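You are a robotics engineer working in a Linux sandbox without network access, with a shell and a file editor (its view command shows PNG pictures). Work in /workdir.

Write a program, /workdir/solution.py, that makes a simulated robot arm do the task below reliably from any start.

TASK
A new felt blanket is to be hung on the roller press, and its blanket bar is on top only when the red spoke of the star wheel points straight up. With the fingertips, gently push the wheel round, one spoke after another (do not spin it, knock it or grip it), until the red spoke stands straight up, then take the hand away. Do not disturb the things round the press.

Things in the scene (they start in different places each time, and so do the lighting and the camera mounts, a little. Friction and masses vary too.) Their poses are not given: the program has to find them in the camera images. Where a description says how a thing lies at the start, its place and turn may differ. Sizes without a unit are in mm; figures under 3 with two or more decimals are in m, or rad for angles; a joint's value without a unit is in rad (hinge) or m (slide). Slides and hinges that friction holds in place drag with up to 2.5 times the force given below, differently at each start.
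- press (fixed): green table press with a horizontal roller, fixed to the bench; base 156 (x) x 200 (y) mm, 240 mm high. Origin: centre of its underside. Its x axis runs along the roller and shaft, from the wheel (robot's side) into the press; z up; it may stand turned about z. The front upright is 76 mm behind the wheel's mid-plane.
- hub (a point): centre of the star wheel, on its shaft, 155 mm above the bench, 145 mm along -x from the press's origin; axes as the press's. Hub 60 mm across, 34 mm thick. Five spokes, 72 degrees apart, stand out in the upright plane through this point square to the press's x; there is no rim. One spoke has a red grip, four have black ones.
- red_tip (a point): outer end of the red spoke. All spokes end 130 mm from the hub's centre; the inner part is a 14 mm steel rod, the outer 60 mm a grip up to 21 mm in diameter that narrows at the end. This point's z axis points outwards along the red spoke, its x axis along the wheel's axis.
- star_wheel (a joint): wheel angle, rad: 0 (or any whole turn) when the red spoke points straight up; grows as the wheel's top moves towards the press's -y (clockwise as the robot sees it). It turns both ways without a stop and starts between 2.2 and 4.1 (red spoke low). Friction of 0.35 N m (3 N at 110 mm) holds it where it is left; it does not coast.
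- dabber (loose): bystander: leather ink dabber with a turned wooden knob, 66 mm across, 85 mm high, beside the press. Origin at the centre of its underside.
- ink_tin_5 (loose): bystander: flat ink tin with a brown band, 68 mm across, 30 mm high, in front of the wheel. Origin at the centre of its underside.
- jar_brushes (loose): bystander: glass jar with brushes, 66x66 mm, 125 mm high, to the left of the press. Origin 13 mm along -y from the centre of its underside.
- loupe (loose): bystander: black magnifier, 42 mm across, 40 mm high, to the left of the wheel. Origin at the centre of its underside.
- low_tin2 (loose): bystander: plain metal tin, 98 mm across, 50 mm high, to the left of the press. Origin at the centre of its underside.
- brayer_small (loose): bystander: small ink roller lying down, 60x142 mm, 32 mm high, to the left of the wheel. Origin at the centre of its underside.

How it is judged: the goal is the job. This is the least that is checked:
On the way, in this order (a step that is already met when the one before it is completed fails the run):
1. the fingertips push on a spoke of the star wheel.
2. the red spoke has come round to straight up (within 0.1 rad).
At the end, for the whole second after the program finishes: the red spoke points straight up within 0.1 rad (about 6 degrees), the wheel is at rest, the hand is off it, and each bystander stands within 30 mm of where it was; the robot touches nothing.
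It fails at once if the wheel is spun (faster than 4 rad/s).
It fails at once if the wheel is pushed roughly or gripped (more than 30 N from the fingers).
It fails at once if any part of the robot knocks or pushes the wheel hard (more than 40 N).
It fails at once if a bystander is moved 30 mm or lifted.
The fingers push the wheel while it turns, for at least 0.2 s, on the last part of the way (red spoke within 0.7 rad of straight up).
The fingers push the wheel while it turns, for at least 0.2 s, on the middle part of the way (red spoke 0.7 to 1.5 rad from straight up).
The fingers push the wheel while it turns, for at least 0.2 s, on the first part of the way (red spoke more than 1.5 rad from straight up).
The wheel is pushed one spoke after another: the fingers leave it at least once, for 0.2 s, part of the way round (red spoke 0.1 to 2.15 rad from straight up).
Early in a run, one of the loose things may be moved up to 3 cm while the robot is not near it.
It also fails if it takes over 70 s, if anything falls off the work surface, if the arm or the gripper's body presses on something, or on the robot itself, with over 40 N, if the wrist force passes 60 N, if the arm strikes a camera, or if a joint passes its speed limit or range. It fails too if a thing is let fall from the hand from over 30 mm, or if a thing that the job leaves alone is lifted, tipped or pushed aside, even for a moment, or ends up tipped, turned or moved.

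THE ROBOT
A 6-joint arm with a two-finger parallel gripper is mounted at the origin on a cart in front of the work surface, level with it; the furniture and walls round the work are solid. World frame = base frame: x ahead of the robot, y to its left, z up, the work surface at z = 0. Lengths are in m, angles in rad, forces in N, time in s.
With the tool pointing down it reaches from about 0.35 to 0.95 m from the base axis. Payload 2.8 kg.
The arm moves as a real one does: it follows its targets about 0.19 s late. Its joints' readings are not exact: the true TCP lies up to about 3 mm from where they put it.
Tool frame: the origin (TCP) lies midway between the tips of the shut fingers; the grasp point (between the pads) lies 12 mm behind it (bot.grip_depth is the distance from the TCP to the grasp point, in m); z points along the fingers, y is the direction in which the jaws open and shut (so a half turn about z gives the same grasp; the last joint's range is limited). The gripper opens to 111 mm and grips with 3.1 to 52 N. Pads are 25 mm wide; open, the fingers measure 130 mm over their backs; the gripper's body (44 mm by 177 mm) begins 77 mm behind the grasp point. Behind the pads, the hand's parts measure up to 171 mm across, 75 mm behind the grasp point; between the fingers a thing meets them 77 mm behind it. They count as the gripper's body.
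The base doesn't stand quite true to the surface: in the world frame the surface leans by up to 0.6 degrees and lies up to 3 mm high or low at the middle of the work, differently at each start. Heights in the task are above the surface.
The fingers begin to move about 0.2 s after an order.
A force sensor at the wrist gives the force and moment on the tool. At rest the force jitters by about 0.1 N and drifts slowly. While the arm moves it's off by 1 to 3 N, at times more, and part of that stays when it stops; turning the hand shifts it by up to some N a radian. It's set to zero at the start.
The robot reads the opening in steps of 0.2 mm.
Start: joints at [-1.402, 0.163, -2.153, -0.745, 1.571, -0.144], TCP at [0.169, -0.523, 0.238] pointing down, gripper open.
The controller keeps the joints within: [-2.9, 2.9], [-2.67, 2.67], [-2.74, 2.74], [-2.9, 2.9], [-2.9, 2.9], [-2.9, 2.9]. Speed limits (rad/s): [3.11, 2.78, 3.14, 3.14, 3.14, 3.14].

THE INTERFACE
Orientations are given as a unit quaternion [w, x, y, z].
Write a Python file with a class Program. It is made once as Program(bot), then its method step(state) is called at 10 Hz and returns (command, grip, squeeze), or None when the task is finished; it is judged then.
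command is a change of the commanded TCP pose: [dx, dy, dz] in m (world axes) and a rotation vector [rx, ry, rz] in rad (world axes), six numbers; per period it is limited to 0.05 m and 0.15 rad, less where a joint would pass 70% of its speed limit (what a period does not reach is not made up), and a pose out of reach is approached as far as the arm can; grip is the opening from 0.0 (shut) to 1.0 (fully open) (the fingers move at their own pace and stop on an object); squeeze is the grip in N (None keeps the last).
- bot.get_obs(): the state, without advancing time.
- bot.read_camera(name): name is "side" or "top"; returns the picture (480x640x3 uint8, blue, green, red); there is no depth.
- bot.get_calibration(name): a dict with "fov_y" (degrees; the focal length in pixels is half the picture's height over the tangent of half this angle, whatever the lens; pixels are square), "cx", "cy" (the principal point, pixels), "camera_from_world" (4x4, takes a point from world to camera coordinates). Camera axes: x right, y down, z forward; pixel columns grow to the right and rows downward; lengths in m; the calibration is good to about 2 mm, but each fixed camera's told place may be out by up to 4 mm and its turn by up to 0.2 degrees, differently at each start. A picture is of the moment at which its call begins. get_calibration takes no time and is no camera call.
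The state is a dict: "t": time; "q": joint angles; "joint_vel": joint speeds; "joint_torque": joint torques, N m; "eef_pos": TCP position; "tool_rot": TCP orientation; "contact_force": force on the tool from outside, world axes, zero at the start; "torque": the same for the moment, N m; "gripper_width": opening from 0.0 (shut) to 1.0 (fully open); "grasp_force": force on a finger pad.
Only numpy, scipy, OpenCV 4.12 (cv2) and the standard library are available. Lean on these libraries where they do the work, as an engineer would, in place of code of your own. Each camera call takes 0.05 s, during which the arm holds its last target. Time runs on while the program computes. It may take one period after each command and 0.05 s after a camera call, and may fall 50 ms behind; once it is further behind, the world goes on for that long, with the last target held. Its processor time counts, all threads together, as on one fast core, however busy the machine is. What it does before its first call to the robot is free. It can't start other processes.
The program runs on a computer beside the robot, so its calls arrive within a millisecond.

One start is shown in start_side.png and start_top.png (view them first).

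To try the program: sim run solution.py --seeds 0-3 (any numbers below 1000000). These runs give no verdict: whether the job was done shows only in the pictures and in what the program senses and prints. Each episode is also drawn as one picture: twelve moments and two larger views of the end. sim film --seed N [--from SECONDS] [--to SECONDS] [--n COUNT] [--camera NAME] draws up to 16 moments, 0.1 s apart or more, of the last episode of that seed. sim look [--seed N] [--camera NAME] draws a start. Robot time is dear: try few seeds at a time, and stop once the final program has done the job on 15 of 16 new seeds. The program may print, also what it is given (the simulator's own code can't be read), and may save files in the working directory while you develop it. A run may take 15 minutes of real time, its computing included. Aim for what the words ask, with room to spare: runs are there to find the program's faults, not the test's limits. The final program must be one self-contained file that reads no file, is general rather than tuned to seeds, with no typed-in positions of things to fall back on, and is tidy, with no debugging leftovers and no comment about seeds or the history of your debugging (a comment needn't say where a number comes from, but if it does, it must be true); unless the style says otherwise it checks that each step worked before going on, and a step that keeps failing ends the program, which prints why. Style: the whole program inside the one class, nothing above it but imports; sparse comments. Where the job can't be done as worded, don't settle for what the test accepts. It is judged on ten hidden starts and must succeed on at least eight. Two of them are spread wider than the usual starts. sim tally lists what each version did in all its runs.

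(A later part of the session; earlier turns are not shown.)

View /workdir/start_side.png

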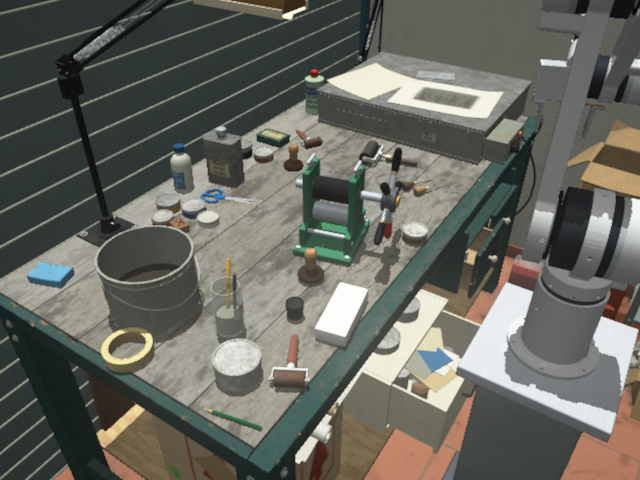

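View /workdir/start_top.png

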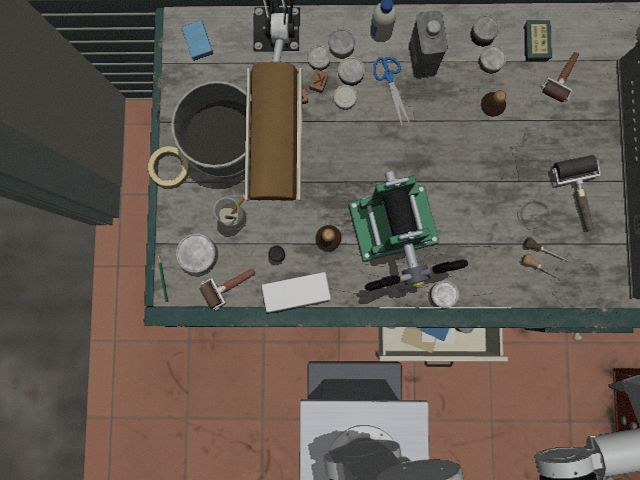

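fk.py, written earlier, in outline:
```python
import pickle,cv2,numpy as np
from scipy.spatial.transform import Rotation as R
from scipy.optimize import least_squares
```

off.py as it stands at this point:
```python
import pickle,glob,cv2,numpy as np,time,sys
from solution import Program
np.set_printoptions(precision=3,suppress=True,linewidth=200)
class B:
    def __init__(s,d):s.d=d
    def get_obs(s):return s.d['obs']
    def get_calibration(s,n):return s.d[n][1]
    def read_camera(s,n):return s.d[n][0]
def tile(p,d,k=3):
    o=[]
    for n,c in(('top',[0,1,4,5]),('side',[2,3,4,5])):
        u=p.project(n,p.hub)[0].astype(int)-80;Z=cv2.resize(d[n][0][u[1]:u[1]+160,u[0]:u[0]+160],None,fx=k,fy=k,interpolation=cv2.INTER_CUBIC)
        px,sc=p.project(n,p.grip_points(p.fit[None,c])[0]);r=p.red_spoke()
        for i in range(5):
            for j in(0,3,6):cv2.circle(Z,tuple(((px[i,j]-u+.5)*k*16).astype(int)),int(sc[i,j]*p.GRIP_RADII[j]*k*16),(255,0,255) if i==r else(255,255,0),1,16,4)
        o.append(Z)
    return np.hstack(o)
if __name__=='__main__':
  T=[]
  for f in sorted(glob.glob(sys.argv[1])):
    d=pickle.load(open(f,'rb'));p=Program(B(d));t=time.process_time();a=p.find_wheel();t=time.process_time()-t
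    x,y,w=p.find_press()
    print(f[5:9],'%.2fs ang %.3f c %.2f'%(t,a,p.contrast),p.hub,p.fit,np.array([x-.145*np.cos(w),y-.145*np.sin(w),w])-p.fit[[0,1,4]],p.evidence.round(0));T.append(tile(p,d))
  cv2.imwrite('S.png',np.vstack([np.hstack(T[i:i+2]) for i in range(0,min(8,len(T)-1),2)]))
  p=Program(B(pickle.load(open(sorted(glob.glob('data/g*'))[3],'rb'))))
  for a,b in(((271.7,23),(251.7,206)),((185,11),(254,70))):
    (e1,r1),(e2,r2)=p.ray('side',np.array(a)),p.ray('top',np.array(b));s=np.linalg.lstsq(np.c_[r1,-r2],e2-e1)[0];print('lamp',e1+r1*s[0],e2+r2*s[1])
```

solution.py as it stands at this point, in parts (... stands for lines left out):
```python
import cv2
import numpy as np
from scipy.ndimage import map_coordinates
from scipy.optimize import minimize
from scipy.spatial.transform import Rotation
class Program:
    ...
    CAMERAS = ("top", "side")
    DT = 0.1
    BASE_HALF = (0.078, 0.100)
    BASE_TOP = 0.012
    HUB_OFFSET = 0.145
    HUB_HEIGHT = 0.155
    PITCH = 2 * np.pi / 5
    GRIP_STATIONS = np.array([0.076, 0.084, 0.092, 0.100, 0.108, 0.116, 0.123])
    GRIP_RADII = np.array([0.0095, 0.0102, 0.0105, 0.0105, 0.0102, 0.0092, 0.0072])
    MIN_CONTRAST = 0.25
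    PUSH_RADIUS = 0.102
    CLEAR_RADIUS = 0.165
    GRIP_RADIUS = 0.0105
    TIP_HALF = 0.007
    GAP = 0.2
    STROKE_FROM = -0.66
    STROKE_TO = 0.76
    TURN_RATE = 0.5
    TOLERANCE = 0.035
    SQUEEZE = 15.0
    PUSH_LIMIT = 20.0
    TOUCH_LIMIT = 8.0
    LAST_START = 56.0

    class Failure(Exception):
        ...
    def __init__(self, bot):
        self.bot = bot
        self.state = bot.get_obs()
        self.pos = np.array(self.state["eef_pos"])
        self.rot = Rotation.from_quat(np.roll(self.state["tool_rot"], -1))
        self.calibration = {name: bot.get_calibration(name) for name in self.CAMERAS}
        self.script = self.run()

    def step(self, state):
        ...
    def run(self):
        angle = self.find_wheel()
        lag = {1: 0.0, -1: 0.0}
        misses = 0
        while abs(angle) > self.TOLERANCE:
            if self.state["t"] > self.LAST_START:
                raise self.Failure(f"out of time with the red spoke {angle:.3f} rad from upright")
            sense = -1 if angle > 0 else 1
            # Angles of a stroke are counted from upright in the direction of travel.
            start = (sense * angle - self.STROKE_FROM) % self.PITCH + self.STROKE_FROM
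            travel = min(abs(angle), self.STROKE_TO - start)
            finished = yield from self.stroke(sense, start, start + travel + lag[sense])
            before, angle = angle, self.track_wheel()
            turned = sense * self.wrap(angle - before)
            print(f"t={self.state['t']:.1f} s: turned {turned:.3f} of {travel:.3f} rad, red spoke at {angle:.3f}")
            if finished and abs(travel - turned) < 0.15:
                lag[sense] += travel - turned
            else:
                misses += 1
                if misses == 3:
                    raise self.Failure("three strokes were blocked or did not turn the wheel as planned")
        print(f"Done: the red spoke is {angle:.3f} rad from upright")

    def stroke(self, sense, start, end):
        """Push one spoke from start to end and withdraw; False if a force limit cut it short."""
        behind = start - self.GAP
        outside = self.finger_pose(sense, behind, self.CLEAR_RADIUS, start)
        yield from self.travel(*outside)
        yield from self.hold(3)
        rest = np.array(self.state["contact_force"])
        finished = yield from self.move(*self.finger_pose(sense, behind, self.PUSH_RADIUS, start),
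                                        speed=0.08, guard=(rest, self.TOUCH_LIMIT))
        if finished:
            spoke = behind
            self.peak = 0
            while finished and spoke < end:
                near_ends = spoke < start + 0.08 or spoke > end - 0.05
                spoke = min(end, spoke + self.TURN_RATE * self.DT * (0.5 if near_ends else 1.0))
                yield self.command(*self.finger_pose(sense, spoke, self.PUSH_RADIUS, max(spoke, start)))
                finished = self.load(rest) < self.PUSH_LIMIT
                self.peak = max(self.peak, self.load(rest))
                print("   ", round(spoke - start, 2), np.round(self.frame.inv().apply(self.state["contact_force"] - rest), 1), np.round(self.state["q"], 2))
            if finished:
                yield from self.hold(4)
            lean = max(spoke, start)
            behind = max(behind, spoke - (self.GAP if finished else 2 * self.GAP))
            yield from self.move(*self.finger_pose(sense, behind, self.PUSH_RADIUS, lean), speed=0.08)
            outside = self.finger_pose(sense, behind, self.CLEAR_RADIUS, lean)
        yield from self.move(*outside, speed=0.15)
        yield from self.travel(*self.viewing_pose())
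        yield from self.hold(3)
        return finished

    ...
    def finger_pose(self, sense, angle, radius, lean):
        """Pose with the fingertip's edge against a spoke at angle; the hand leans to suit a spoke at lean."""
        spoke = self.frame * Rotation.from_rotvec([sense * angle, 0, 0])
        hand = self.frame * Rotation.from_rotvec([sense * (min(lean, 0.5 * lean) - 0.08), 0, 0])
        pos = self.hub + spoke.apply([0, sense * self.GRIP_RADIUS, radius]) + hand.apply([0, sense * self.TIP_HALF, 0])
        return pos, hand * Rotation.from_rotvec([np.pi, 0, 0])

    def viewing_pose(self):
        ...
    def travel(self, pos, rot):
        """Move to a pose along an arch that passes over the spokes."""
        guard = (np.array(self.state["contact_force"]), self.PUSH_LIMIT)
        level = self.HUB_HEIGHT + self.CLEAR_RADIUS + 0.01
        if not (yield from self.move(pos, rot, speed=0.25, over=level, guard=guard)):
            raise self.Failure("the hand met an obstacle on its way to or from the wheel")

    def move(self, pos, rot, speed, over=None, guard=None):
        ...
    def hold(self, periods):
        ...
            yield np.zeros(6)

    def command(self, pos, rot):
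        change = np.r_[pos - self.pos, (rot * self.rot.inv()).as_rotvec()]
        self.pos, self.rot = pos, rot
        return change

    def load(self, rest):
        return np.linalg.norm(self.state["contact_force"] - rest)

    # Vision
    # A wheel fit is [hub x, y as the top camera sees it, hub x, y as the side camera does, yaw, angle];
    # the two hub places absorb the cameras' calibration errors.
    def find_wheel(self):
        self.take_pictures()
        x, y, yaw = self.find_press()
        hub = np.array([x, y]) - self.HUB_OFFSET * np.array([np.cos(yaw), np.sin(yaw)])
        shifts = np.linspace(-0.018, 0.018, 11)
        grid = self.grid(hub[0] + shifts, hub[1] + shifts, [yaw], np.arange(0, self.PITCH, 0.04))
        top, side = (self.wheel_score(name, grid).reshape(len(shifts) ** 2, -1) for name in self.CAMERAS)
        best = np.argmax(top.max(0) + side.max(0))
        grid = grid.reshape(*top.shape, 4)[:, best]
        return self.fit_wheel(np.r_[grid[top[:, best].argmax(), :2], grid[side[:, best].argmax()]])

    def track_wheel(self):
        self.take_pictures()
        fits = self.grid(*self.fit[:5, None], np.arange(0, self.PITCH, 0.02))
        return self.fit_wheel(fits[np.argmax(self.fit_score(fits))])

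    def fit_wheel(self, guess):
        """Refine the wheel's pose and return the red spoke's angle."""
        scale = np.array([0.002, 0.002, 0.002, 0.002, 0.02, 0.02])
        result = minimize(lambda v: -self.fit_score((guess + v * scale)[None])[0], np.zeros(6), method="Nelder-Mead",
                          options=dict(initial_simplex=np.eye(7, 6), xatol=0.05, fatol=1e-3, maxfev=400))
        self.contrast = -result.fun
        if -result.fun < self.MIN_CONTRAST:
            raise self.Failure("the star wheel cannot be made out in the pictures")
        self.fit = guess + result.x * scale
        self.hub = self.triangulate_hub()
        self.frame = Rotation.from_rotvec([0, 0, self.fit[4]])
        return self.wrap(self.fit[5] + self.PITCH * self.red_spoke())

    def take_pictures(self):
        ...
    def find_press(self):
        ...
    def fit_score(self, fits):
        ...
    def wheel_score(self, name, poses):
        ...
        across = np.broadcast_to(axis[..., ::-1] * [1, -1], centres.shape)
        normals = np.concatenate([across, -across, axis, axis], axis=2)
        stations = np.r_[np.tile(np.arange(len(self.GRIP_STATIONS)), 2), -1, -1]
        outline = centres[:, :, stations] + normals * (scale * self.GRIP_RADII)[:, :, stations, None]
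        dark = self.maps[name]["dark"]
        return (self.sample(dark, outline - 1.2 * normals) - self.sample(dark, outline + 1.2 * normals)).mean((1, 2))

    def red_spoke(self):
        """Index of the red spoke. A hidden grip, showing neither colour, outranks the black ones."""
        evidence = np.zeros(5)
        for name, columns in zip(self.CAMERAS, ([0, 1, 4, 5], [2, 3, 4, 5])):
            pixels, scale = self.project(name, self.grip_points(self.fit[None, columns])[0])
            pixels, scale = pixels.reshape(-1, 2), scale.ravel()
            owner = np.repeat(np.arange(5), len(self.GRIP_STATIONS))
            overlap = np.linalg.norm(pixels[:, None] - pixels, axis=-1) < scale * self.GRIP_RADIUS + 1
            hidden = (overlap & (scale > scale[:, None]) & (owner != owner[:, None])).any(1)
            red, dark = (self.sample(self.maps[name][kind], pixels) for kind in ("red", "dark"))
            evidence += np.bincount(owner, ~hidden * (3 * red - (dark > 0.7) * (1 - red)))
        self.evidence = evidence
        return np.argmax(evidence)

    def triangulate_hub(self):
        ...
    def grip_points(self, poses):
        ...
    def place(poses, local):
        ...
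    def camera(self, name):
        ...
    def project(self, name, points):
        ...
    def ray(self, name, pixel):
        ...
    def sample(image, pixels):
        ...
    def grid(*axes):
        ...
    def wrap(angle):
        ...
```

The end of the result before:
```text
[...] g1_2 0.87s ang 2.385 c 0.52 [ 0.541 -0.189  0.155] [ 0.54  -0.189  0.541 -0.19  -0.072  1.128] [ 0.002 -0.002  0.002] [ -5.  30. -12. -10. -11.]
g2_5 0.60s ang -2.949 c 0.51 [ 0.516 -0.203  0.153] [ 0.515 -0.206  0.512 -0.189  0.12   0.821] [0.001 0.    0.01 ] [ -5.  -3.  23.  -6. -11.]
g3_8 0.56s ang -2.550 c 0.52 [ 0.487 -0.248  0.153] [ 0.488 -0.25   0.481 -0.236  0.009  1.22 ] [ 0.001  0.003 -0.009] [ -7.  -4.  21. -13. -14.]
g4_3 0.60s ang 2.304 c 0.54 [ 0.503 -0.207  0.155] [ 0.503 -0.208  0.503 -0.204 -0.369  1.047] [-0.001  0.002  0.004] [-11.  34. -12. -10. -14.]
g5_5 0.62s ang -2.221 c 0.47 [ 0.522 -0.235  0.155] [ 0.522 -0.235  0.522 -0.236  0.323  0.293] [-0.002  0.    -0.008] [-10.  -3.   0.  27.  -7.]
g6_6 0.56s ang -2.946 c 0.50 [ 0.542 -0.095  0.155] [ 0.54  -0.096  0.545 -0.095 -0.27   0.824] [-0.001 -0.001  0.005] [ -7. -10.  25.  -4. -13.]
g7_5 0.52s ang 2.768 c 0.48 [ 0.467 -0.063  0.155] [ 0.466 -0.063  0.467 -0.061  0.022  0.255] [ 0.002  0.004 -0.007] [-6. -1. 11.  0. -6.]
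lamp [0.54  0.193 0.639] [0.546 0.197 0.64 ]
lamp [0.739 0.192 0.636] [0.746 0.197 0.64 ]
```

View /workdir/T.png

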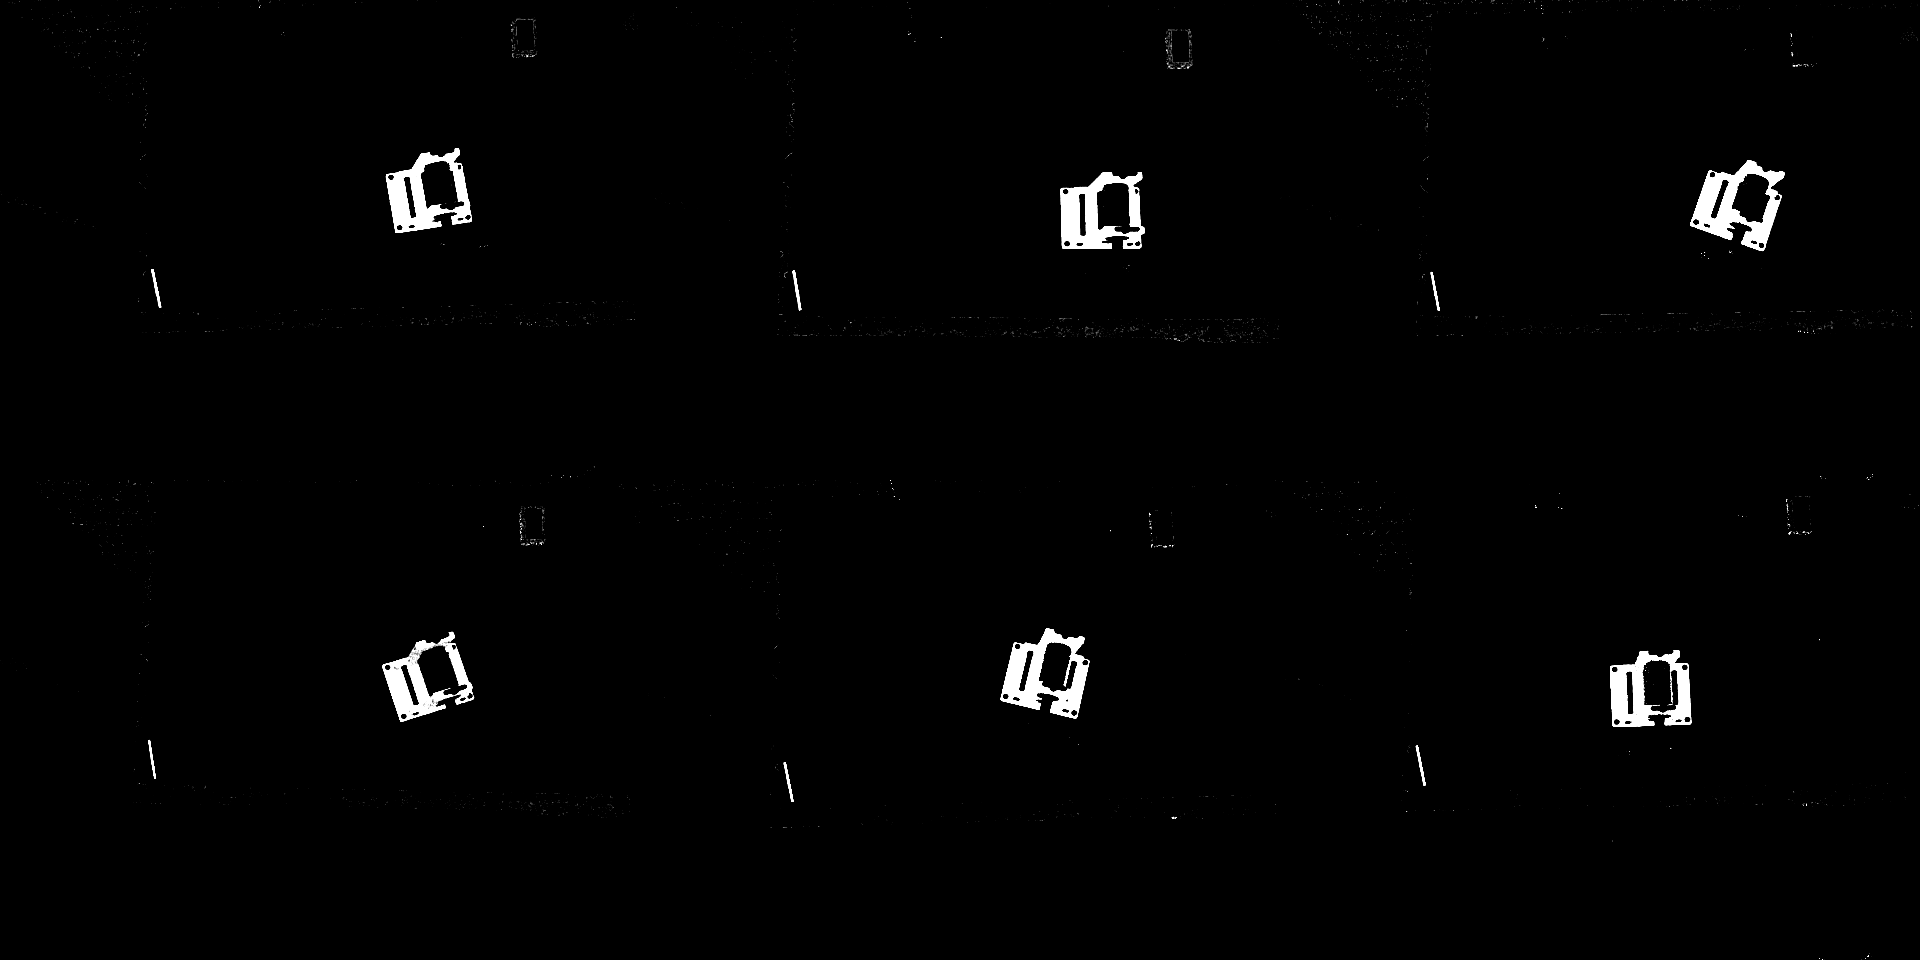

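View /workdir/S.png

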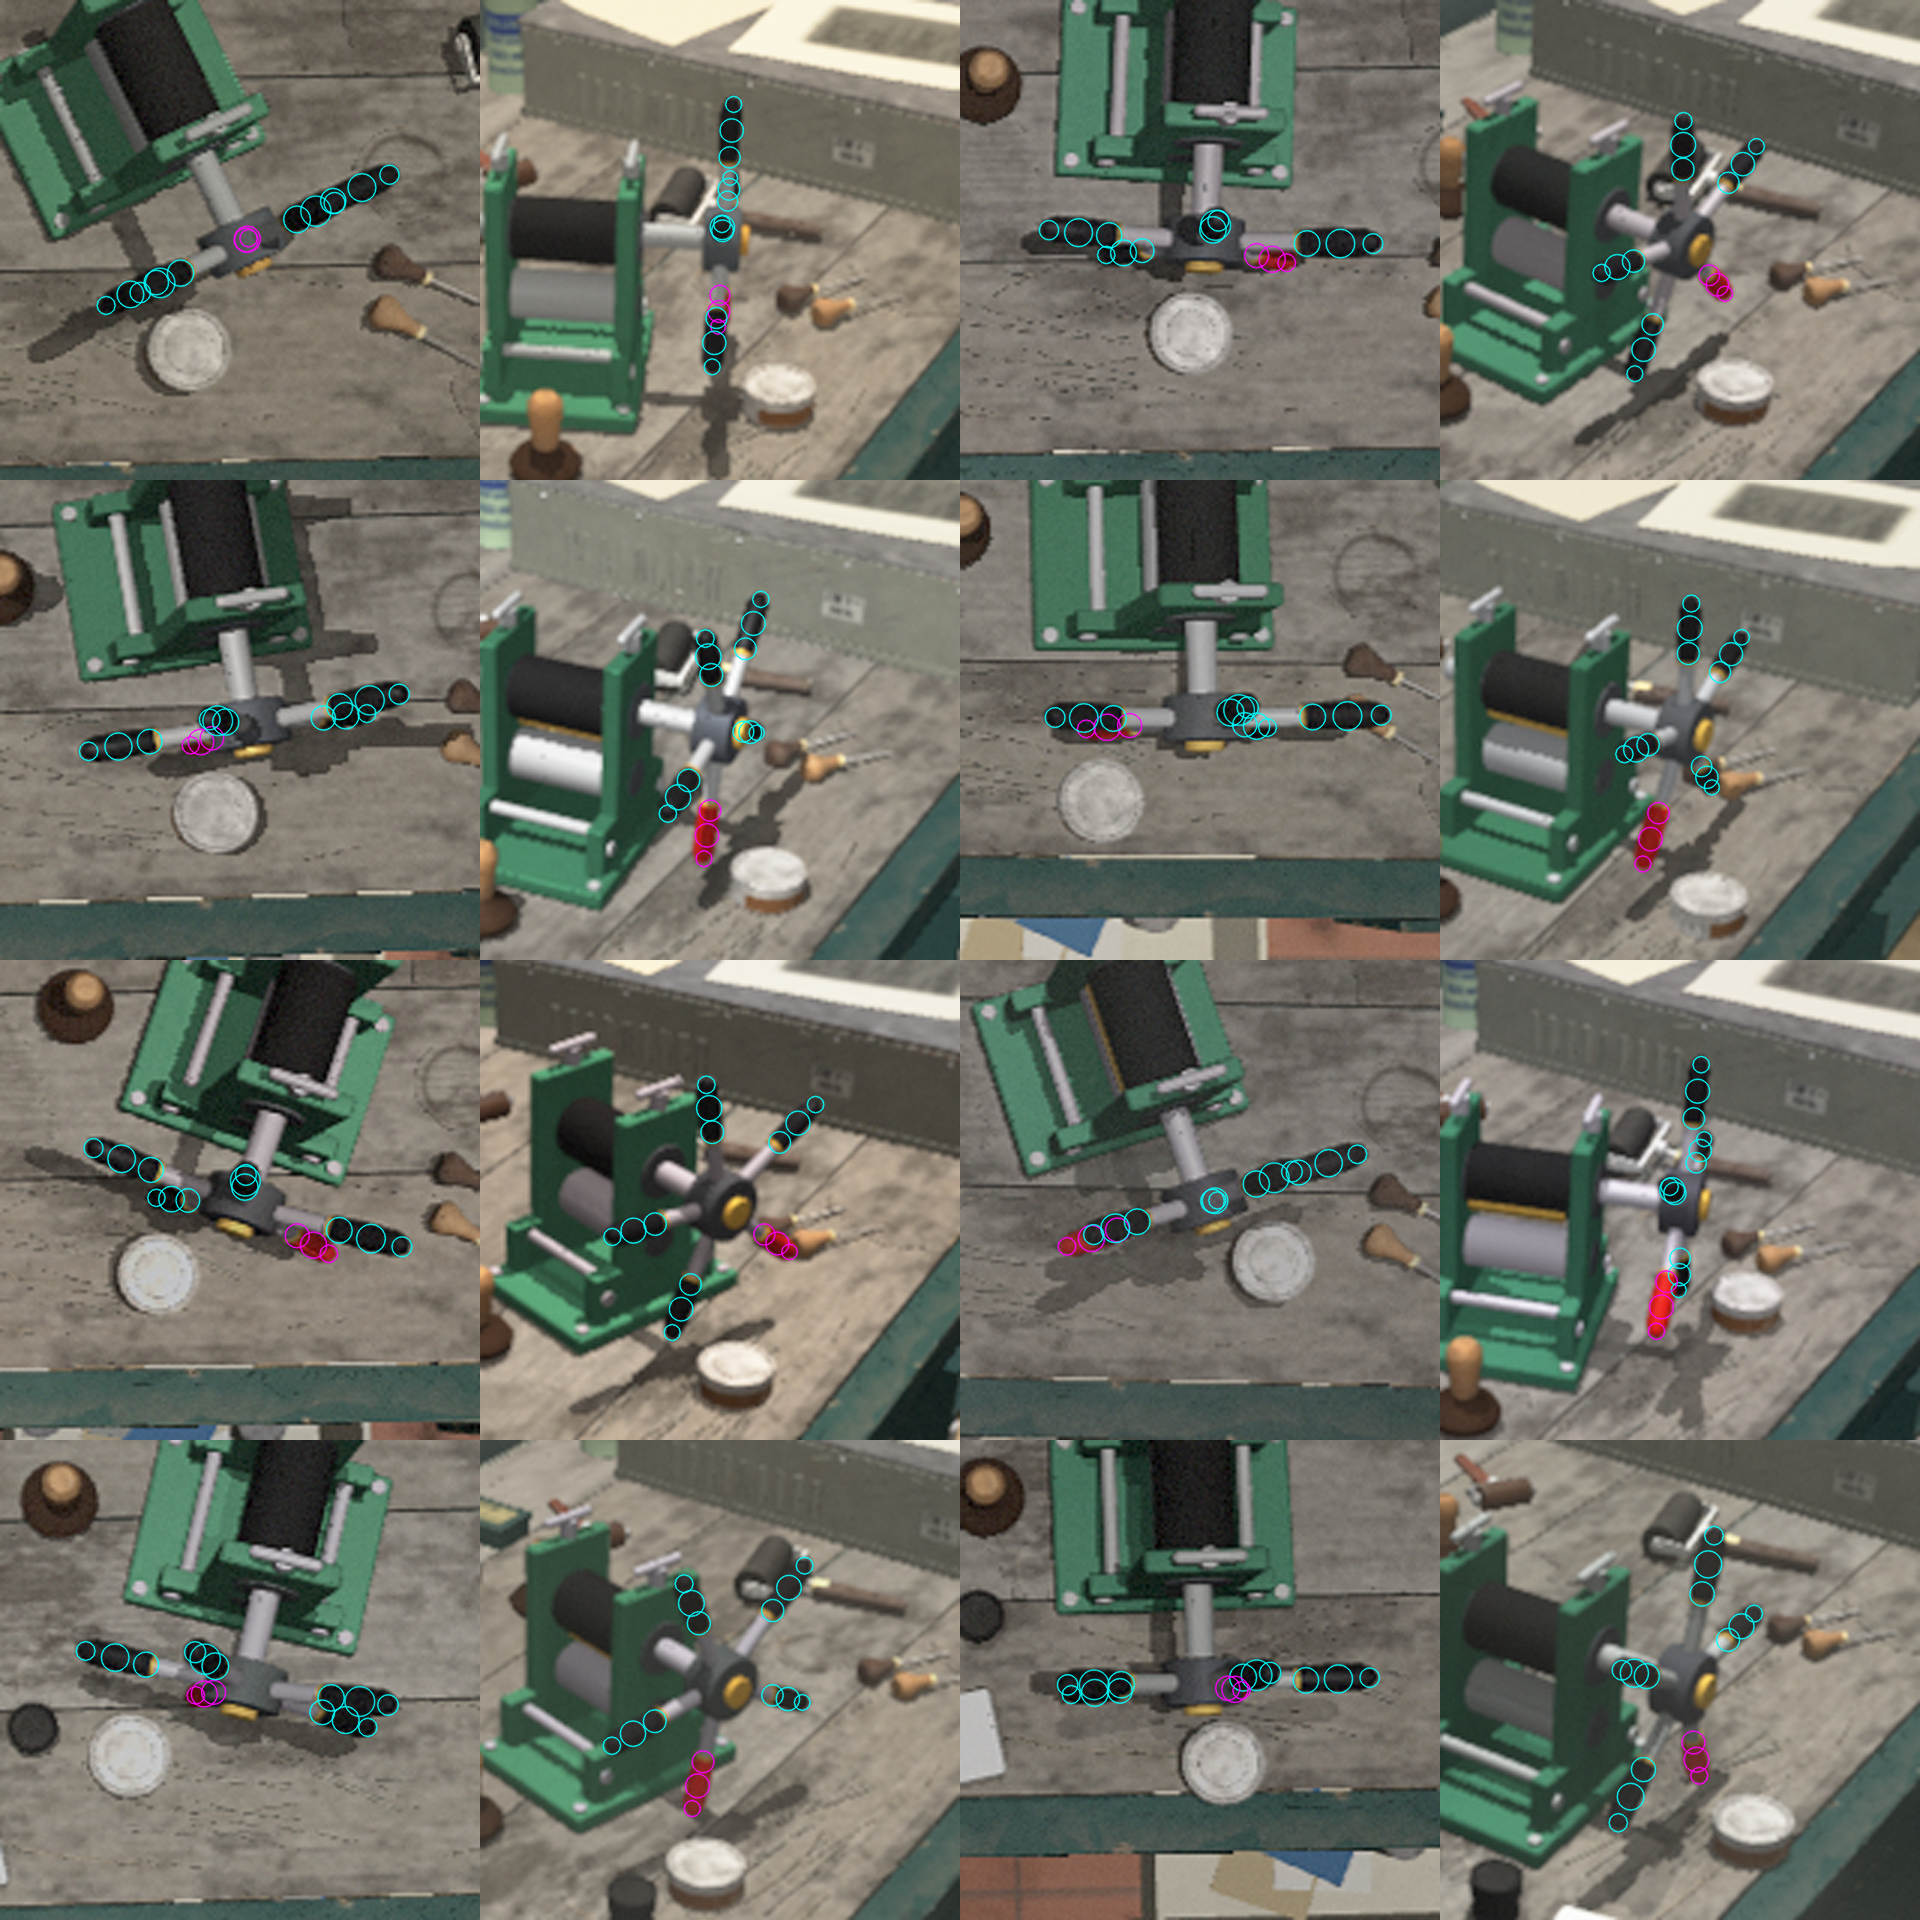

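```bash
cd /workdir; python3 - <<'E'
s=open('solution.py').read()
s=s.replace("self.track_wheel()","self.track_wheel(angle + sense * travel)").replace("def track_wheel(self)","def track_wheel(self, expected)")
s=s.replace("grid[side[:, best].argmax()]])","grid[side[:, best].argmax()]], np.pi)").replace("self.fit_score(fits))])","self.fit_score(fits))], expected)")
s=s.replace("def fit_wheel(self, guess)","def fit_wheel(self, guess, expected)").replace("self.red_spoke())","self.red_spoke(expected))").replace("def red_spoke(self)","def red_spoke(self, expected)")
s=s.replace('''"""Index of the red spoke. A hidden grip, showing neither colour, outranks the black ones."""
        evidence = np.zeros(5)''','''"""Index of the red spoke, by the visible grips' colours; the expected angle decides among hidden ones."""
        evidence = 5 * np.cos(self.fit[5] + self.PITCH * np.arange(5) - expected)''')
open('solution.py','w').write(s)
E
sed -i 's/r=p.red_spoke()/r=np.argmax(p.evidence)/' off.py
cat > ik.py <<'E'
from fk import *
from solution import Program
import itertools
np.set_printoptions(precision=2,suppress=True)
p=Program.__new__(Program);Q=[]
for x,y,w in itertools.product((.42,.6),(-.32,.0),(-.65,0,.65)):
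    p.hub=np.array([x,y,.155]);p.frame=R.from_rotvec([0,0,w]);qs=[]
    for P,r in [p.viewing_pose()]+[p.finger_pose(se,a,rad,l) for se in(1,-1) for a,l in((-.86,-.66),(0,0),(.8,.8)) for rad in(.102,.165)]:
        def f(q):
            a,b=fk(np.r_[q,0],s.x);return np.r_[a-P,.2*(b.apply([0,0,1])-r.apply([0,0,1]))]
        o=least_squares(f,[-.4,0,-2.2,-.7,1.57]);assert o.cost<1e-8;qs.append(o.x)
    print(x,y,w,np.min(qs,0),np.max(qs,0))
E
python3 ik.py; sim run solution.py --seeds 0
```

```text
0.42 -0.32 -0.65 [-1.29 -0.15 -2.18 -0.74  0.87] [-0.28  0.31 -1.84 -0.02  2.17]
0.42 -0.32 0 [-1.25 -0.15 -2.61 -1.85  0.86] [-0.25  0.58 -1.24  0.43  1.92]
0.42 -0.32 0.65 [-1.25 -0.18 -3.28 -4.85  1.39] [-0.65  2.43 -0.82  0.69  1.63]
0.42 0.0 -0.65 [-1.   -0.49 -2.74 -0.83  1.11] [ 0.25  0.34 -1.65  0.21  2.29]
0.42 0.0 0 [-0.76 -0.31 -2.44 -0.74  0.89] [ 0.45  0.1  -2.05  0.04  2.12]
0.42 0.0 0.65 [-0.73 -0.4  -2.89 -2.    0.84] [ 0.53  0.44 -1.6   0.32  1.87]
0.6 -0.32 -0.65 [-1.03  0.22 -1.8  -0.6   0.89] [-0.21  0.64 -1.31 -0.01  2.27]
0.6 -0.32 0 [-0.95  0.22 -2.1  -1.33  0.84] [-0.18  0.9  -0.7   0.59  2.03]
seed 0: ran (31.42 s, 0.32 s of it while the program computed)
  peaks (forces smoothed over 0.04 s; joint_speed as a share of its limit): {'wrist_N': 9.12, 'joint_speed': 0.23}
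  printed:
        -0.18 [ 0.4 -0.2 -0.3] [-0.51  0.1  -2.24 -0.82  1.47 -0.52]
        -0.15 [0.7 0.1 0.3] [-0.51  0.1  -2.24 -0.83  1.47 -0.52]
        -0.13 [ 0.5 -0.4 -0. ] [-0.51  0.1  -2.24 -0.83  1.47 -0.53]
        -0.1 [-0.2 -0.1 -0. ] [-0.52  0.1  -2.24 -0.83  1.47 -0.53]
        -0.08 [ 0.8 -0.9  0.3] [-0.52  0.1  -2.24 -0.83  1.47 -0.53]
        -0.05 [ 0.7 -0.2 -0.8] [-0.53  0.1  -2.23 -0.83  1.47 -0.54]
        -0.03 [ 0.2  0.3 -0.5] [-0.53  0.11 -2.23 -0.83  1.47 -0.54]
        -0.0 [-0.1 -0.7  0.7] [-0.53  0.11 -2.22 -0.82  1.47 -0.55]
        0.02 [-0.1  0.4  0.4] [-0.54  0.11 -2.22 -0.82  1.47 -0.55]
        0.05 [ 0.8 -0.8  0.4] [-0.55  0.11 -2.21 -0.8   1.48 -0.56]
        0.07 [-1.6  6.5  1.2] [-0.56  0.11 -2.2  -0.79  1.5  -0.57]
        0.1 [ 1.   5.5 -0.2] [-0.57  0.11 -2.19 -0.77  1.51 -0.58]
        0.15 [-1.4  6.8  2.4] [-0.58  0.11 -2.18 -0.75  1.53 -0.59]
        0.2 [-3.2  6.9  3.3] [-0.59  0.11 -2.17 -0.73  1.54 -0.6 ]
        0.25 [-3.2  4.6  4. ] [-0.6   0.12 -2.15 -0.71  1.56 -0.61]
        0.3 [-4.   5.4  4.7] [-0.62  0.12 -2.13 -0.68  1.58 -0.63]
        0.35 [-4.1  6.2  3.5] [-0.64  0.13 -2.12 -0.66  1.6  -0.65]
        0.4 [-4.2  4.7  3.8] [-0.65  0.14 -2.1  -0.63  1.62 -0.66]
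        0.45 [-3.1  5.9  4.6] [-0.67  0.14 -2.08 -0.6   1.64 -0.68]
        0.5 [-2.2  4.7  5.6] [-0.68  0.15 -2.06 -0.58  1.65 -0.69]
        0.55 [-2.6  4.7  4.6] [-0.7   0.16 -2.04 -0.55  1.67 -0.71]
        0.6 [-4.   5.1  6. ] [-0.71  0.17 -2.02 -0.52  1.69 -0.73]
        0.65 [-3.   4.6  5.5] [-0.72  0.19 -2.   -0.5   1.71 -0.74]
        0.7 [-3.1  5.3  6.1] [-0.74  0.2  -1.98 -0.47  1.72 -0.76]
        0.75 [-3.   5.1  5.2] [-0.75  0.21 -1.96 -0.44  1.74 -0.77]
        0.78 [-1.9  4.3  5.7] [-0.76  0.23 -1.94 -0.42  1.75 -0.79]
        0.8 [-2.7  3.7  6.2] [-0.77  0.24 -1.93 -0.4   1.77 -0.8 ]
    t=10.4 s: turned 0.780 of 0.798 rad, red spoke at -1.772
        -0.18 [ 0.1 -0.1  0.5] [-0.24  0.29 -2.42 -1.3   0.99 -0.29]
        -0.15 [ 0.2 -0.1  0.4] [-0.24  0.29 -2.42 -1.3   0.99 -0.29]
        -0.12 [-0.4  0.2  0.5] [-0.24  0.29 -2.42 -1.3   1.   -0.29]
        -0.1 [0.3 0.  0.1] [-0.25  0.29 -2.42 -1.3   1.   -0.3 ]
        -0.07 [0.1 0.5 0.5] [-0.25  0.28 -2.42 -1.3   1.   -0.3 ]
        -0.05 [-0.2 -0.3 -0. ] [-0.26  0.28 -2.42 -1.3   1.   -0.31]
        -0.02 [-0.1 -0.5  0.2] [-0.26  0.27 -2.42 -1.29  1.   -0.31]
        0.0 [-0.3  0.2  0.6] [-0.26  0.27 -2.41 -1.29  1.   -0.32]
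        0.03 [ 0.  -0.5 -0.3] [-0.27  0.27 -2.41 -1.29  1.   -0.32]
        0.05 [-0.7 -0.5 -0.8] [-0.28  0.26 -2.41 -1.27  1.02 -0.33]
        0.08 [-0.2  0.4  0.4] [-0.29  0.25 -2.4  -1.25  1.04 -0.34]
        0.1 [ 3.5  3.1 -5.8] [-0.3   0.23 -2.39 -1.23  1.06 -0.35]
        0.15 [ 0.5  4.8 -3.5] [-0.32  0.22 -2.39 -1.21  1.09 -0.36]
        0.2 [-3.9  7.6  3.5] [-0.34  0.2  -2.37 -1.17  1.13 -0.38]
        0.25 [-3.2  6.4  0.2] [-0.36  0.18 -2.36 -1.13  1.17 -0.4 ]
        0.3 [ 2.5  5.  -1.7] [-0.39  0.16 -2.34 -1.08  1.22 -0.42]
        0.35 [ 1.7  5.4 -1.3] [-0.42  0.15 -2.32 -1.03  1.27 -0.44]
        0.4 [ 1.6  5.5 -1.9] [-0.45  0.13 -2.3  -0.98  1.32 -0.46]
        0.45 [ 2.7  6.1 -2.9] [-0.47  0.12 -2.27 -0.93  1.37 -0.49]
        0.5 [ 1.3  5.1 -1.6] [-0.5   0.11 -2.25 -0.88  1.41 -0.51]
        0.55 [ 3.6  5.5 -1.9] [-0.53  0.11 -2.22 -0.83  1.46 -0.54]
        0.6 [ 4.5  5.1 -3.6] [-0.55  0.11 -2.2  -0.79  1.49 -0.56]
        0.65 [ 3.1  5.8 -4.4] [-0.57  0.11 -2.18 -0.75  1.52 -0.58]
        0.7 [ 0.3  4.7 -4.5] [-0.59  0.11 -2.16 -0.72  1.55 -0.59]
        0.75 [-0.3  7.2 -3.8] [-0.61  0.11 -2.15 -0.7   1.57 -0.61]
        0.8 [-0.3  5.9 -4.4] [-0.63  0.11 -2.13 -0.67  1.59 -0.63]
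        0.85 [-1.4  7.7 -1.9] [-0.64  0.12 -2.11 -0.64  1.61 -0.64]
        0.9 [-1.1  6.8 -0.2] [-0.66  0.13 -2.09 -0.62  1.63 -0.66]
        0.95 [-1.5  6.2 -0.9] [-0.67  0.14 -2.07 -0.59  1.65 -0.68]
        1.0 [-2.   6.2  1. ] [-0.69  0.15 -2.05 -0.56  1.66 -0.69]
        1.05 [-1.9  6.8  2.4] [-0.7   0.16 -2.04 -0.54  1.68 -0.71]
        1.1 [-2.1  5.8  1.2] [-0.72  0.17 -2.02 -0.51  1.7  -0.72]
        1.15 [-2.8  5.9  2.4] [-0.73  0.18 -2.   -0.49  1.72 -0.74]
        1.2 [-3.   5.6  1.7] [-0.74  0.19 -1.98 -0.46  1.73 -0.76]
        1.25 [-2.4  6.4  2.1] [-0.76  0.2  -1.96 -0.43  1.75 -0.77]
        1.28 [-2.2  5.8  3.7] [-0.77  0.22 -1.94 -0.41  1.76 -0.79]
        1.29 [-3.8  4.9  5.1] [-0.78  0.23 -1.92 -0.39  1.77 -0.8 ]
    t=20.7 s: turned 1.243 of 1.275 rad, red spoke at -0.529
        -0.17 [ 0.  -0.1  0.2] [-0.23  0.3  -2.42 -1.31  0.98 -0.28]
        -0.15 [-0.3 -0.3  0.5] [-0.23  0.3  -2.42 -1.31  0.98 -0.28]
        -0.12 [0.3 0.8 0.1] [-0.24  0.3  -2.42 -1.31  0.98 -0.29]
        -0.1 [-0.9  0.1 -0.5] [-0.24  0.3  -2.42 -1.31  0.98 -0.29]
        -0.07 [-0.6  0.2 -0.9] [-0.24  0.29 -2.42 -1.31  0.98 -0.3 ]
        -0.05 [-0.   0.3 -0.4] [-0.25  0.29 -2.42 -1.31  0.98 -0.3 ]
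        -0.02 [-0.1 -0.4 -0.3] [-0.25  0.28 -2.42 -1.3   0.98 -0.31]
        0.0 [-0.1 -0.1 -0.6] [-0.26  0.28 -2.42 -1.3   0.98 -0.31]
        0.03 [ 0.4 -0.2  0.2] [-0.26  0.27 -2.41 -1.3   0.99 -0.32]
        0.05 [-0.3 -0.  -0.3] [-0.27  0.27 -2.41 -1.28  1.   -0.32]
        0.08 [ 0.   1.  -0.5] [-0.28  0.25 -2.4  -1.27  1.02 -0.33]
        0.1 [ 3.3  3.1 -5.7] [-0.29  0.24 -2.4  -1.24  1.05 -0.34]
        0.15 [ 1.6  4.8 -3.4] [-0.31  0.23 -2.39 -1.22  1.07 -0.35]
        0.2 [-4.5  9.1  2.1] [-0.33  0.21 -2.38 -1.19  1.11 -0.37]
        0.25 [-2.7  6.3 -0.4] [-0.35  0.19 -2.36 -1.14  1.16 -0.39]
        0.3 [ 1.   5.5 -3.2] [-0.38  0.17 -2.34 -1.1   1.21 -0.41]
        0.35 [ 0.6  5.  -2.2] [-0.41  0.15 -2.32 -1.05  1.26 -0.43]
        0.4 [ 2.3  4.5 -2. ] [-0.44  0.14 -2.3  -1.    1.3  -0.46]
        0.45 [ 1.1  6.4 -3.1] [-0.47  0.12 -2.28 -0.95  1.35 -0.48]
        0.5 [ 2.1  5.3 -2.4] [-0.49  0.12 -2.26 -0.9   1.4  -0.51]
        0.55 [ 3.6  4.7 -2.1] [-0.52  0.11 -2.23 -0.85  1.44 -0.53]
        0.58 [ 4.2  6.5 -3.9] [-0.55  0.11 -2.21 -0.8   1.48 -0.55]
        0.58 [ 3.2  5.9 -3.1] [-0.56  0.11 -2.19 -0.77  1.51 -0.57]
    t=30.0 s: turned 0.532 of 0.529 rad, red spoke at 0.003
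    Done: the red spoke is 0.003 rad from upright
seed 0 drawn, picture: /workdir/pics/film_10_0.png
1 run
Traceback (most recent call last):
  File "/workdir/ik.py", line 11, in <module>
    o=least_squares(f,[-.4,0,-2.2,-.7,1.57]);assert o.cost<1e-8;qs.append(o.x)
                                                    ^^^^^^^^^^^
AssertionError
```

```bash
cd /workdir; sed -i 's/(min(lean, 0.5 \* lean) - 0.08)/(0.5 * lean - 0.06)/' solution.py; sed -i 's/assert o.cost<1e-8;/o.cost<1e-8 or print("unreach");/' ik.py; python3 ik.py; sim film --seed 0 --from 13 --to 19 --n 12 --camera side
```

View /workdir/pics/film_10_0.png

```text
0.42 -0.32 -0.65 [-1.25 -0.15 -2.18 -0.76  1.19] [-0.38  0.24 -2.01 -0.37  1.92]
0.42 -0.32 0 [-1.25 -0.15 -2.54 -1.36  1.21] [-0.4   0.39 -1.6  -0.08  1.78]
0.42 -0.32 0.65 [-1.25 -0.17 -2.83 -1.9   1.49] [-0.71  0.52 -1.36  0.08  1.6 ]
0.42 0.0 -0.65 [-0.81 -0.49 -2.72 -0.89  1.29] [ 0.18  0.16 -1.94 -0.24  1.96]
0.42 0.0 0 [-0.73 -0.31 -2.44 -0.78  1.19] [ 0.33  0.01 -2.24 -0.3   1.9 ]
0.42 0.0 0.65 [-0.73 -0.39 -2.79 -1.38  1.2 ] [ 0.33  0.16 -1.91 -0.14  1.76]
0.6 -0.32 -0.65 [-0.95  0.22 -1.81 -0.61  1.2 ] [-0.29  0.56 -1.49 -0.32  1.95]
0.6 -0.32 0 [-0.95  0.22 -2.04 -1.06  1.2 ] [-0.29  0.67 -1.16  0.03  1.84]
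0.6 -0.32 0.65 [-0.95  0.21 -2.39 -1.54  1.4 ] [-0.46  0.93 -0.64  0.38  1.66]
0.6 0.0 -0.65 [-0.53  0.03 -2.33 -1.09  1.29] [ 0.14  0.55 -1.39 -0.08  1.96]
0.6 0.0 0 [-0.53  0.03 -2.02 -0.71  1.19] [ 0.24  0.37 -1.83 -0.37  1.93]
0.6 0.0 0.65 [-0.53  0.03 -2.35 -1.3   1.22] [ 0.21  0.55 -1.36 -0.    1.79]
picture: /workdir/pics/part_0_0.png
```

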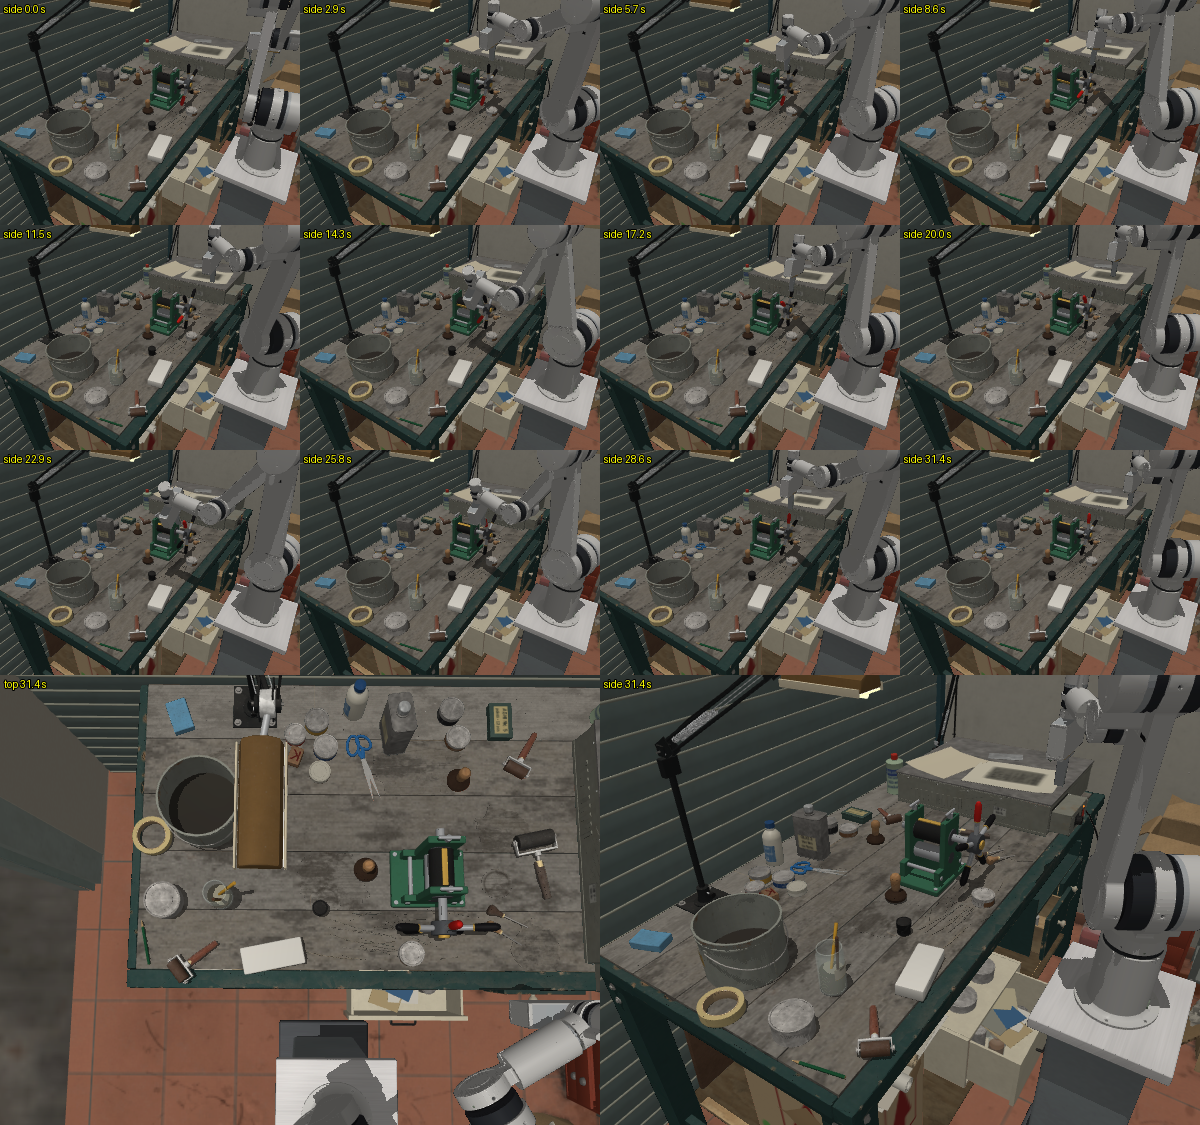

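```bash
cd /workdir; python3 - <<'E'
import re
s=open('solution.py').read()
s=''.join(l for l in s.splitlines(True) if not any(k in l for k in('self.peak','print("   "','self.contrast','self.evidence')))
s=s.replace('''        yield from self.travel(*outside)
        yield from self.hold(3)
''','''        yield from self.travel(*outside)
        if self.state["gripper_width"] > 0.03:
            raise self.Failure("the fingers did not shut")
''').replace('''self.viewing_pose())
        yield from self.hold(3)
''','''self.viewing_pose())
''')
s=s.replace('''        """Move to a pose along an arch that passes over the spokes."""
        guard = (np.array(self.state["contact_force"]), self.PUSH_LIMIT)
        level = self.HUB_HEIGHT + self.CLEAR_RADIUS + 0.01
        if not (yield from self.move(pos, rot, speed=0.25, over=level, guard=guard)):
            raise self.Failure("the hand met an obstacle on its way to or from the wheel")
''','''        """Move to a pose along an arch that passes over the spokes, and check that the hand arrived."""
        guard = (np.array(self.state["contact_force"]), self.PUSH_LIMIT)
        level = self.HUB_HEIGHT + self.CLEAR_RADIUS + 0.01
        for _ in range(3):
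            if not (yield from self.move(pos, rot, speed=0.25, over=level, guard=guard)):
                raise self.Failure("the hand met an obstacle on its way to or from the wheel")
            yield from self.hold(4)
            reached, attitude = self.measured_pose()
            if np.linalg.norm(reached - pos) < 0.005 and (attitude * rot.inv()).magnitude() < 0.05:
                return
            yield from self.hold(4)
            self.pos, self.rot = self.measured_pose()
            level = None
        raise self.Failure("the arm cannot reach its pose by the wheel")
''')
s=s.replace('''        self.pos = np.array(self.state["eef_pos"])
        self.rot = Rotation.from_quat(np.roll(self.state["tool_rot"], -1))
''','''        self.pos, self.rot = self.measured_pose()
''').replace('''    def load(self, rest):''','''    def measured_pose(self):
        return np.array(self.state["eef_pos"]), Rotation.from_quat(np.roll(self.state["tool_rot"], -1))

    def load(self, rest):''')
s=s.replace('''        lag = {1: 0.0, -1: 0.0}
''','''        print(f"Hub at {self.hub.round(3)}, press turned {self.fit[4]:.2f} rad, red spoke at {angle:.3f}")
        lag = {1: 0.0, -1: 0.0}  # how far the wheel stops short of the plan, for each direction
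''')
open('solution.py','w').write(s)
E
sim run solution.py --seeds 1-4
```

```text
seed 1: ran (46.88 s, 0.17 s of it while the program computed)
  peaks (forces smoothed over 0.04 s; joint_speed as a share of its limit): {'wrist_N': 6.89, 'joint_speed': 0.25}
  printed:
    Hub at [ 0.546 -0.253  0.156], press turned 0.42 rad, red spoke at 2.807
    t=11.5 s: turned 1.057 of 1.054 rad, red spoke at 1.751
    t=21.7 s: turned 1.253 of 1.254 rad, red spoke at 0.497
    t=30.1 s: turned 0.542 of 0.497 rad, red spoke at -0.044
    t=37.7 s: turned 0.001 of 0.044 rad, red spoke at -0.043
    t=45.5 s: turned 0.028 of 0.043 rad, red spoke at -0.015
    Done: the red spoke is -0.015 rad from upright
seed 2: ran (33.45 s, 0.35 s of it while the program computed)
  peaks (forces smoothed over 0.04 s; joint_speed as a share of its limit): {'wrist_N': 10.75, 'joint_speed': 0.2}
  printed:
    Hub at [ 0.516 -0.203  0.153], press turned 0.12 rad, red spoke at -2.948
    t=11.9 s: turned 1.106 of 1.195 rad, red spoke at -1.842
    t=22.8 s: turned 1.337 of 1.345 rad, red spoke at -0.505
    t=32.0 s: turned 0.540 of 0.505 rad, red spoke at 0.035
    Done: the red spoke is 0.035 rad from upright
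seed 3: ran (38.89 s, 0.29 s of it while the program computed)
  peaks (forces smoothed over 0.04 s; joint_speed as a share of its limit): {'wrist_N': 8.5, 'joint_speed': 0.21}
  printed:
    Hub at [ 0.541 -0.189  0.155], press turned -0.07 rad, red spoke at 2.383
    t=11.1 s: turned 0.538 of 0.630 rad, red spoke at 1.845
    t=21.5 s: turned 1.367 of 1.348 rad, red spoke at 0.478
    t=29.5 s: turned 0.541 of 0.478 rad, red spoke at -0.063
    t=37.5 s: turned 0.068 of 0.063 rad, red spoke at 0.005
    Done: the red spoke is 0.005 rad from upright
seed 4: ran (33.9 s, 0.3 s of it while the program computed)
  peaks (forces smoothed over 0.04 s; joint_speed as a share of its limit): {'wrist_N': 13.34, 'joint_speed': 0.19}
  printed:
    Hub at [ 0.542 -0.095  0.155], press turned -0.27 rad, red spoke at -2.947
    t=12.5 s: turned 1.141 of 1.194 rad, red spoke at -1.806
    t=23.0 s: turned 1.311 of 1.309 rad, red spoke at -0.494
    t=32.5 s: turned 0.503 of 0.494 rad, red spoke at 0.008
    Done: the red spoke is 0.008 rad from upright
seed 1 drawn, picture: /workdir/pics/film_14_1.png
seed 2 drawn, picture: /workdir/pics/film_14_2.png
seed 3 drawn, picture: /workdir/pics/film_14_3.png
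seed 4 drawn, picture: /workdir/pics/film_14_4.png
4 run
```

```bash
cd /workdir; python3 - <<'E'
s=open('solution.py').read()
s=s.replace("        lag = {1: 0.0, -1: 0.0}  # how far the wheel stops short of the plan, for each direction\n","        offset = 0.0  # the error between cameras and arm, as a wheel angle\n")
s=s.replace('''            finished = yield from self.stroke(sense, start, start + travel + lag[sense])
''','''            end = start + travel + self.LEAN_LAG * max(start + travel, 0)
            finished = yield from self.stroke(sense, start + sense * offset, end + sense * offset)
''').replace("lag[sense] += travel - turned","offset += sense * (travel - turned)")
s=s.replace("    TURN_RATE = 0.5\n","    LEAN_LAG = 0.04\n    TURN_RATE = 0.5\n").replace("abs(travel - turned) < 0.15","abs(travel - turned) < 0.18")
open('solution.py','w').write(s)
E
sim run solution.py --seeds 100-107
```

```text
seed 100: ran (31.83 s, 0.33 s of it while the program computed)
  peaks (forces smoothed over 0.04 s; joint_speed as a share of its limit): {'wrist_N': 7.78, 'joint_speed': 0.2}
  printed:
    Hub at [ 0.539 -0.1    0.154], press turned 0.04 rad, red spoke at -2.259
    t=10.7 s: turned 0.523 of 0.505 rad, red spoke at -1.735
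    t=21.0 s: turned 1.212 of 1.238 rad, red spoke at -0.523
    t=30.4 s: turned 0.541 of 0.523 rad, red spoke at 0.018
    Done: the red spoke is 0.018 rad from upright
seed 101: ran (38.48 s, 0.28 s of it while the program computed)
  peaks (forces smoothed over 0.04 s; joint_speed as a share of its limit): {'wrist_N': 10.35, 'joint_speed': 0.22}
  printed:
    Hub at [ 0.499 -0.239  0.156], press turned 0.03 rad, red spoke at 2.750
    t=11.2 s: turned 0.986 of 0.997 rad, red spoke at 1.764
    t=21.3 s: turned 1.264 of 1.268 rad, red spoke at 0.501
    t=29.3 s: turned 0.540 of 0.501 rad, red spoke at -0.039
    t=37.1 s: turned 0.043 of 0.039 rad, red spoke at 0.004
    Done: the red spoke is 0.004 rad from upright
seed 102: ran (33.08 s, 0.38 s of it while the program computed)
  peaks (forces smoothed over 0.04 s; joint_speed as a share of its limit): {'wrist_N': 10.81, 'joint_speed': 0.2}
  printed:
    Hub at [ 0.514 -0.127  0.155], press turned -0.27 rad, red spoke at -2.793
    t=11.9 s: turned 0.987 of 1.040 rad, red spoke at -1.807
    t=22.4 s: turned 1.308 of 1.310 rad, red spoke at -0.498
    t=31.7 s: turned 0.524 of 0.498 rad, red spoke at 0.026
    Done: the red spoke is 0.026 rad from upright
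seed 103: ran (32.17 s, 0.47 s of it while the program computed)
  peaks (forces smoothed over 0.04 s; joint_speed as a share of its limit): {'wrist_N': 13.04, 'joint_speed': 0.21}
  printed:
    Hub at [ 0.5   -0.141  0.155], press turned 0.11 rad, red spoke at -2.466
    t=11.1 s: turned 0.640 of 0.713 rad, red spoke at -1.826
    t=21.6 s: turned 1.294 of 1.330 rad, red spoke at -0.532
    t=30.8 s: turned 0.533 of 0.532 rad, red spoke at 0.001
    Done: the red spoke is 0.001 rad from upright
seed 104: ran (30.94 s, 0.34 s of it while the program computed)
  peaks (forces smoothed over 0.04 s; joint_speed as a share of its limit): {'wrist_N': 9.86, 'joint_speed': 0.21}
  printed:
    Hub at [ 0.497 -0.134  0.155], press turned -0.17 rad, red spoke at 2.906
    t=11.8 s: turned 1.155 of 1.153 rad, red spoke at 1.752
    t=21.8 s: turned 1.251 of 1.255 rad, red spoke at 0.501
    t=29.5 s: turned 0.523 of 0.501 rad, red spoke at -0.022
    Done: the red spoke is -0.022 rad from upright
seed 105: ran (31.19 s, 0.09 s of it while the program computed)
  peaks (forces smoothed over 0.04 s; joint_speed as a share of its limit): {'wrist_N': 6.31, 'joint_speed': 0.21}
  printed:
    Hub at [ 0.527 -0.126  0.157], press turned 0.16 rad, red spoke at 2.944
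    t=11.8 s: turned 1.246 of 1.191 rad, red spoke at 1.698
    t=21.8 s: turned 1.200 of 1.201 rad, red spoke at 0.498
    t=29.8 s: turned 0.480 of 0.498 rad, red spoke at 0.018
    Done: the red spoke is 0.018 rad from upright
seed 106: ran (38.21 s, 0.21 s of it while the program computed)
  peaks (forces smoothed over 0.04 s; joint_speed as a share of its limit): {'wrist_N': 11.22, 'joint_speed': 0.21}
  printed:
    Hub at [ 0.51  -0.168  0.155], press turned 0.46 rad, red spoke at -2.198
    t=10.1 s: turned 0.400 of 0.444 rad, red spoke at -1.798
    t=20.6 s: turned 1.283 of 1.301 rad, red spoke at -0.515
    t=29.6 s: turned 0.564 of 0.515 rad, red spoke at 0.048
    t=36.8 s: turned 0.056 of 0.048 rad, red spoke at -0.008
    Done: the red spoke is -0.008 rad from upright
seed 107: ran (32.78 s, 0.28 s of it while the program computed)
  peaks (forces smoothed over 0.04 s; joint_speed as a share of its limit): {'wrist_N': 12.48, 'joint_speed': 0.24}
  printed:
    Hub at [ 0.509 -0.233  0.155], press turned 0.53 rad, red spoke at 3.123
    t=12.4 s: turned 1.348 of 1.369 rad, red spoke at 1.774
    t=22.8 s: turned 1.277 of 1.278 rad, red spoke at 0.497
    t=31.4 s: turned 0.507 of 0.497 rad, red spoke at -0.009
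    Done: the red spoke is -0.009 rad from upright
seed 100 drawn, picture: /workdir/pics/film_22_100.png
seed 101 drawn, picture: /workdir/pics/film_22_101.png
seed 102 drawn, picture: /workdir/pics/film_22_102.png
seed 103 drawn, picture: /workdir/pics/film_22_103.png
seed 104 drawn, picture: /workdir/pics/film_22_104.png
seed 105 drawn, picture: /workdir/pics/film_22_105.png
seed 106 drawn, picture: /workdir/pics/film_22_106.png
seed 107 drawn, picture: /workdir/pics/film_22_107.png
8 run
```

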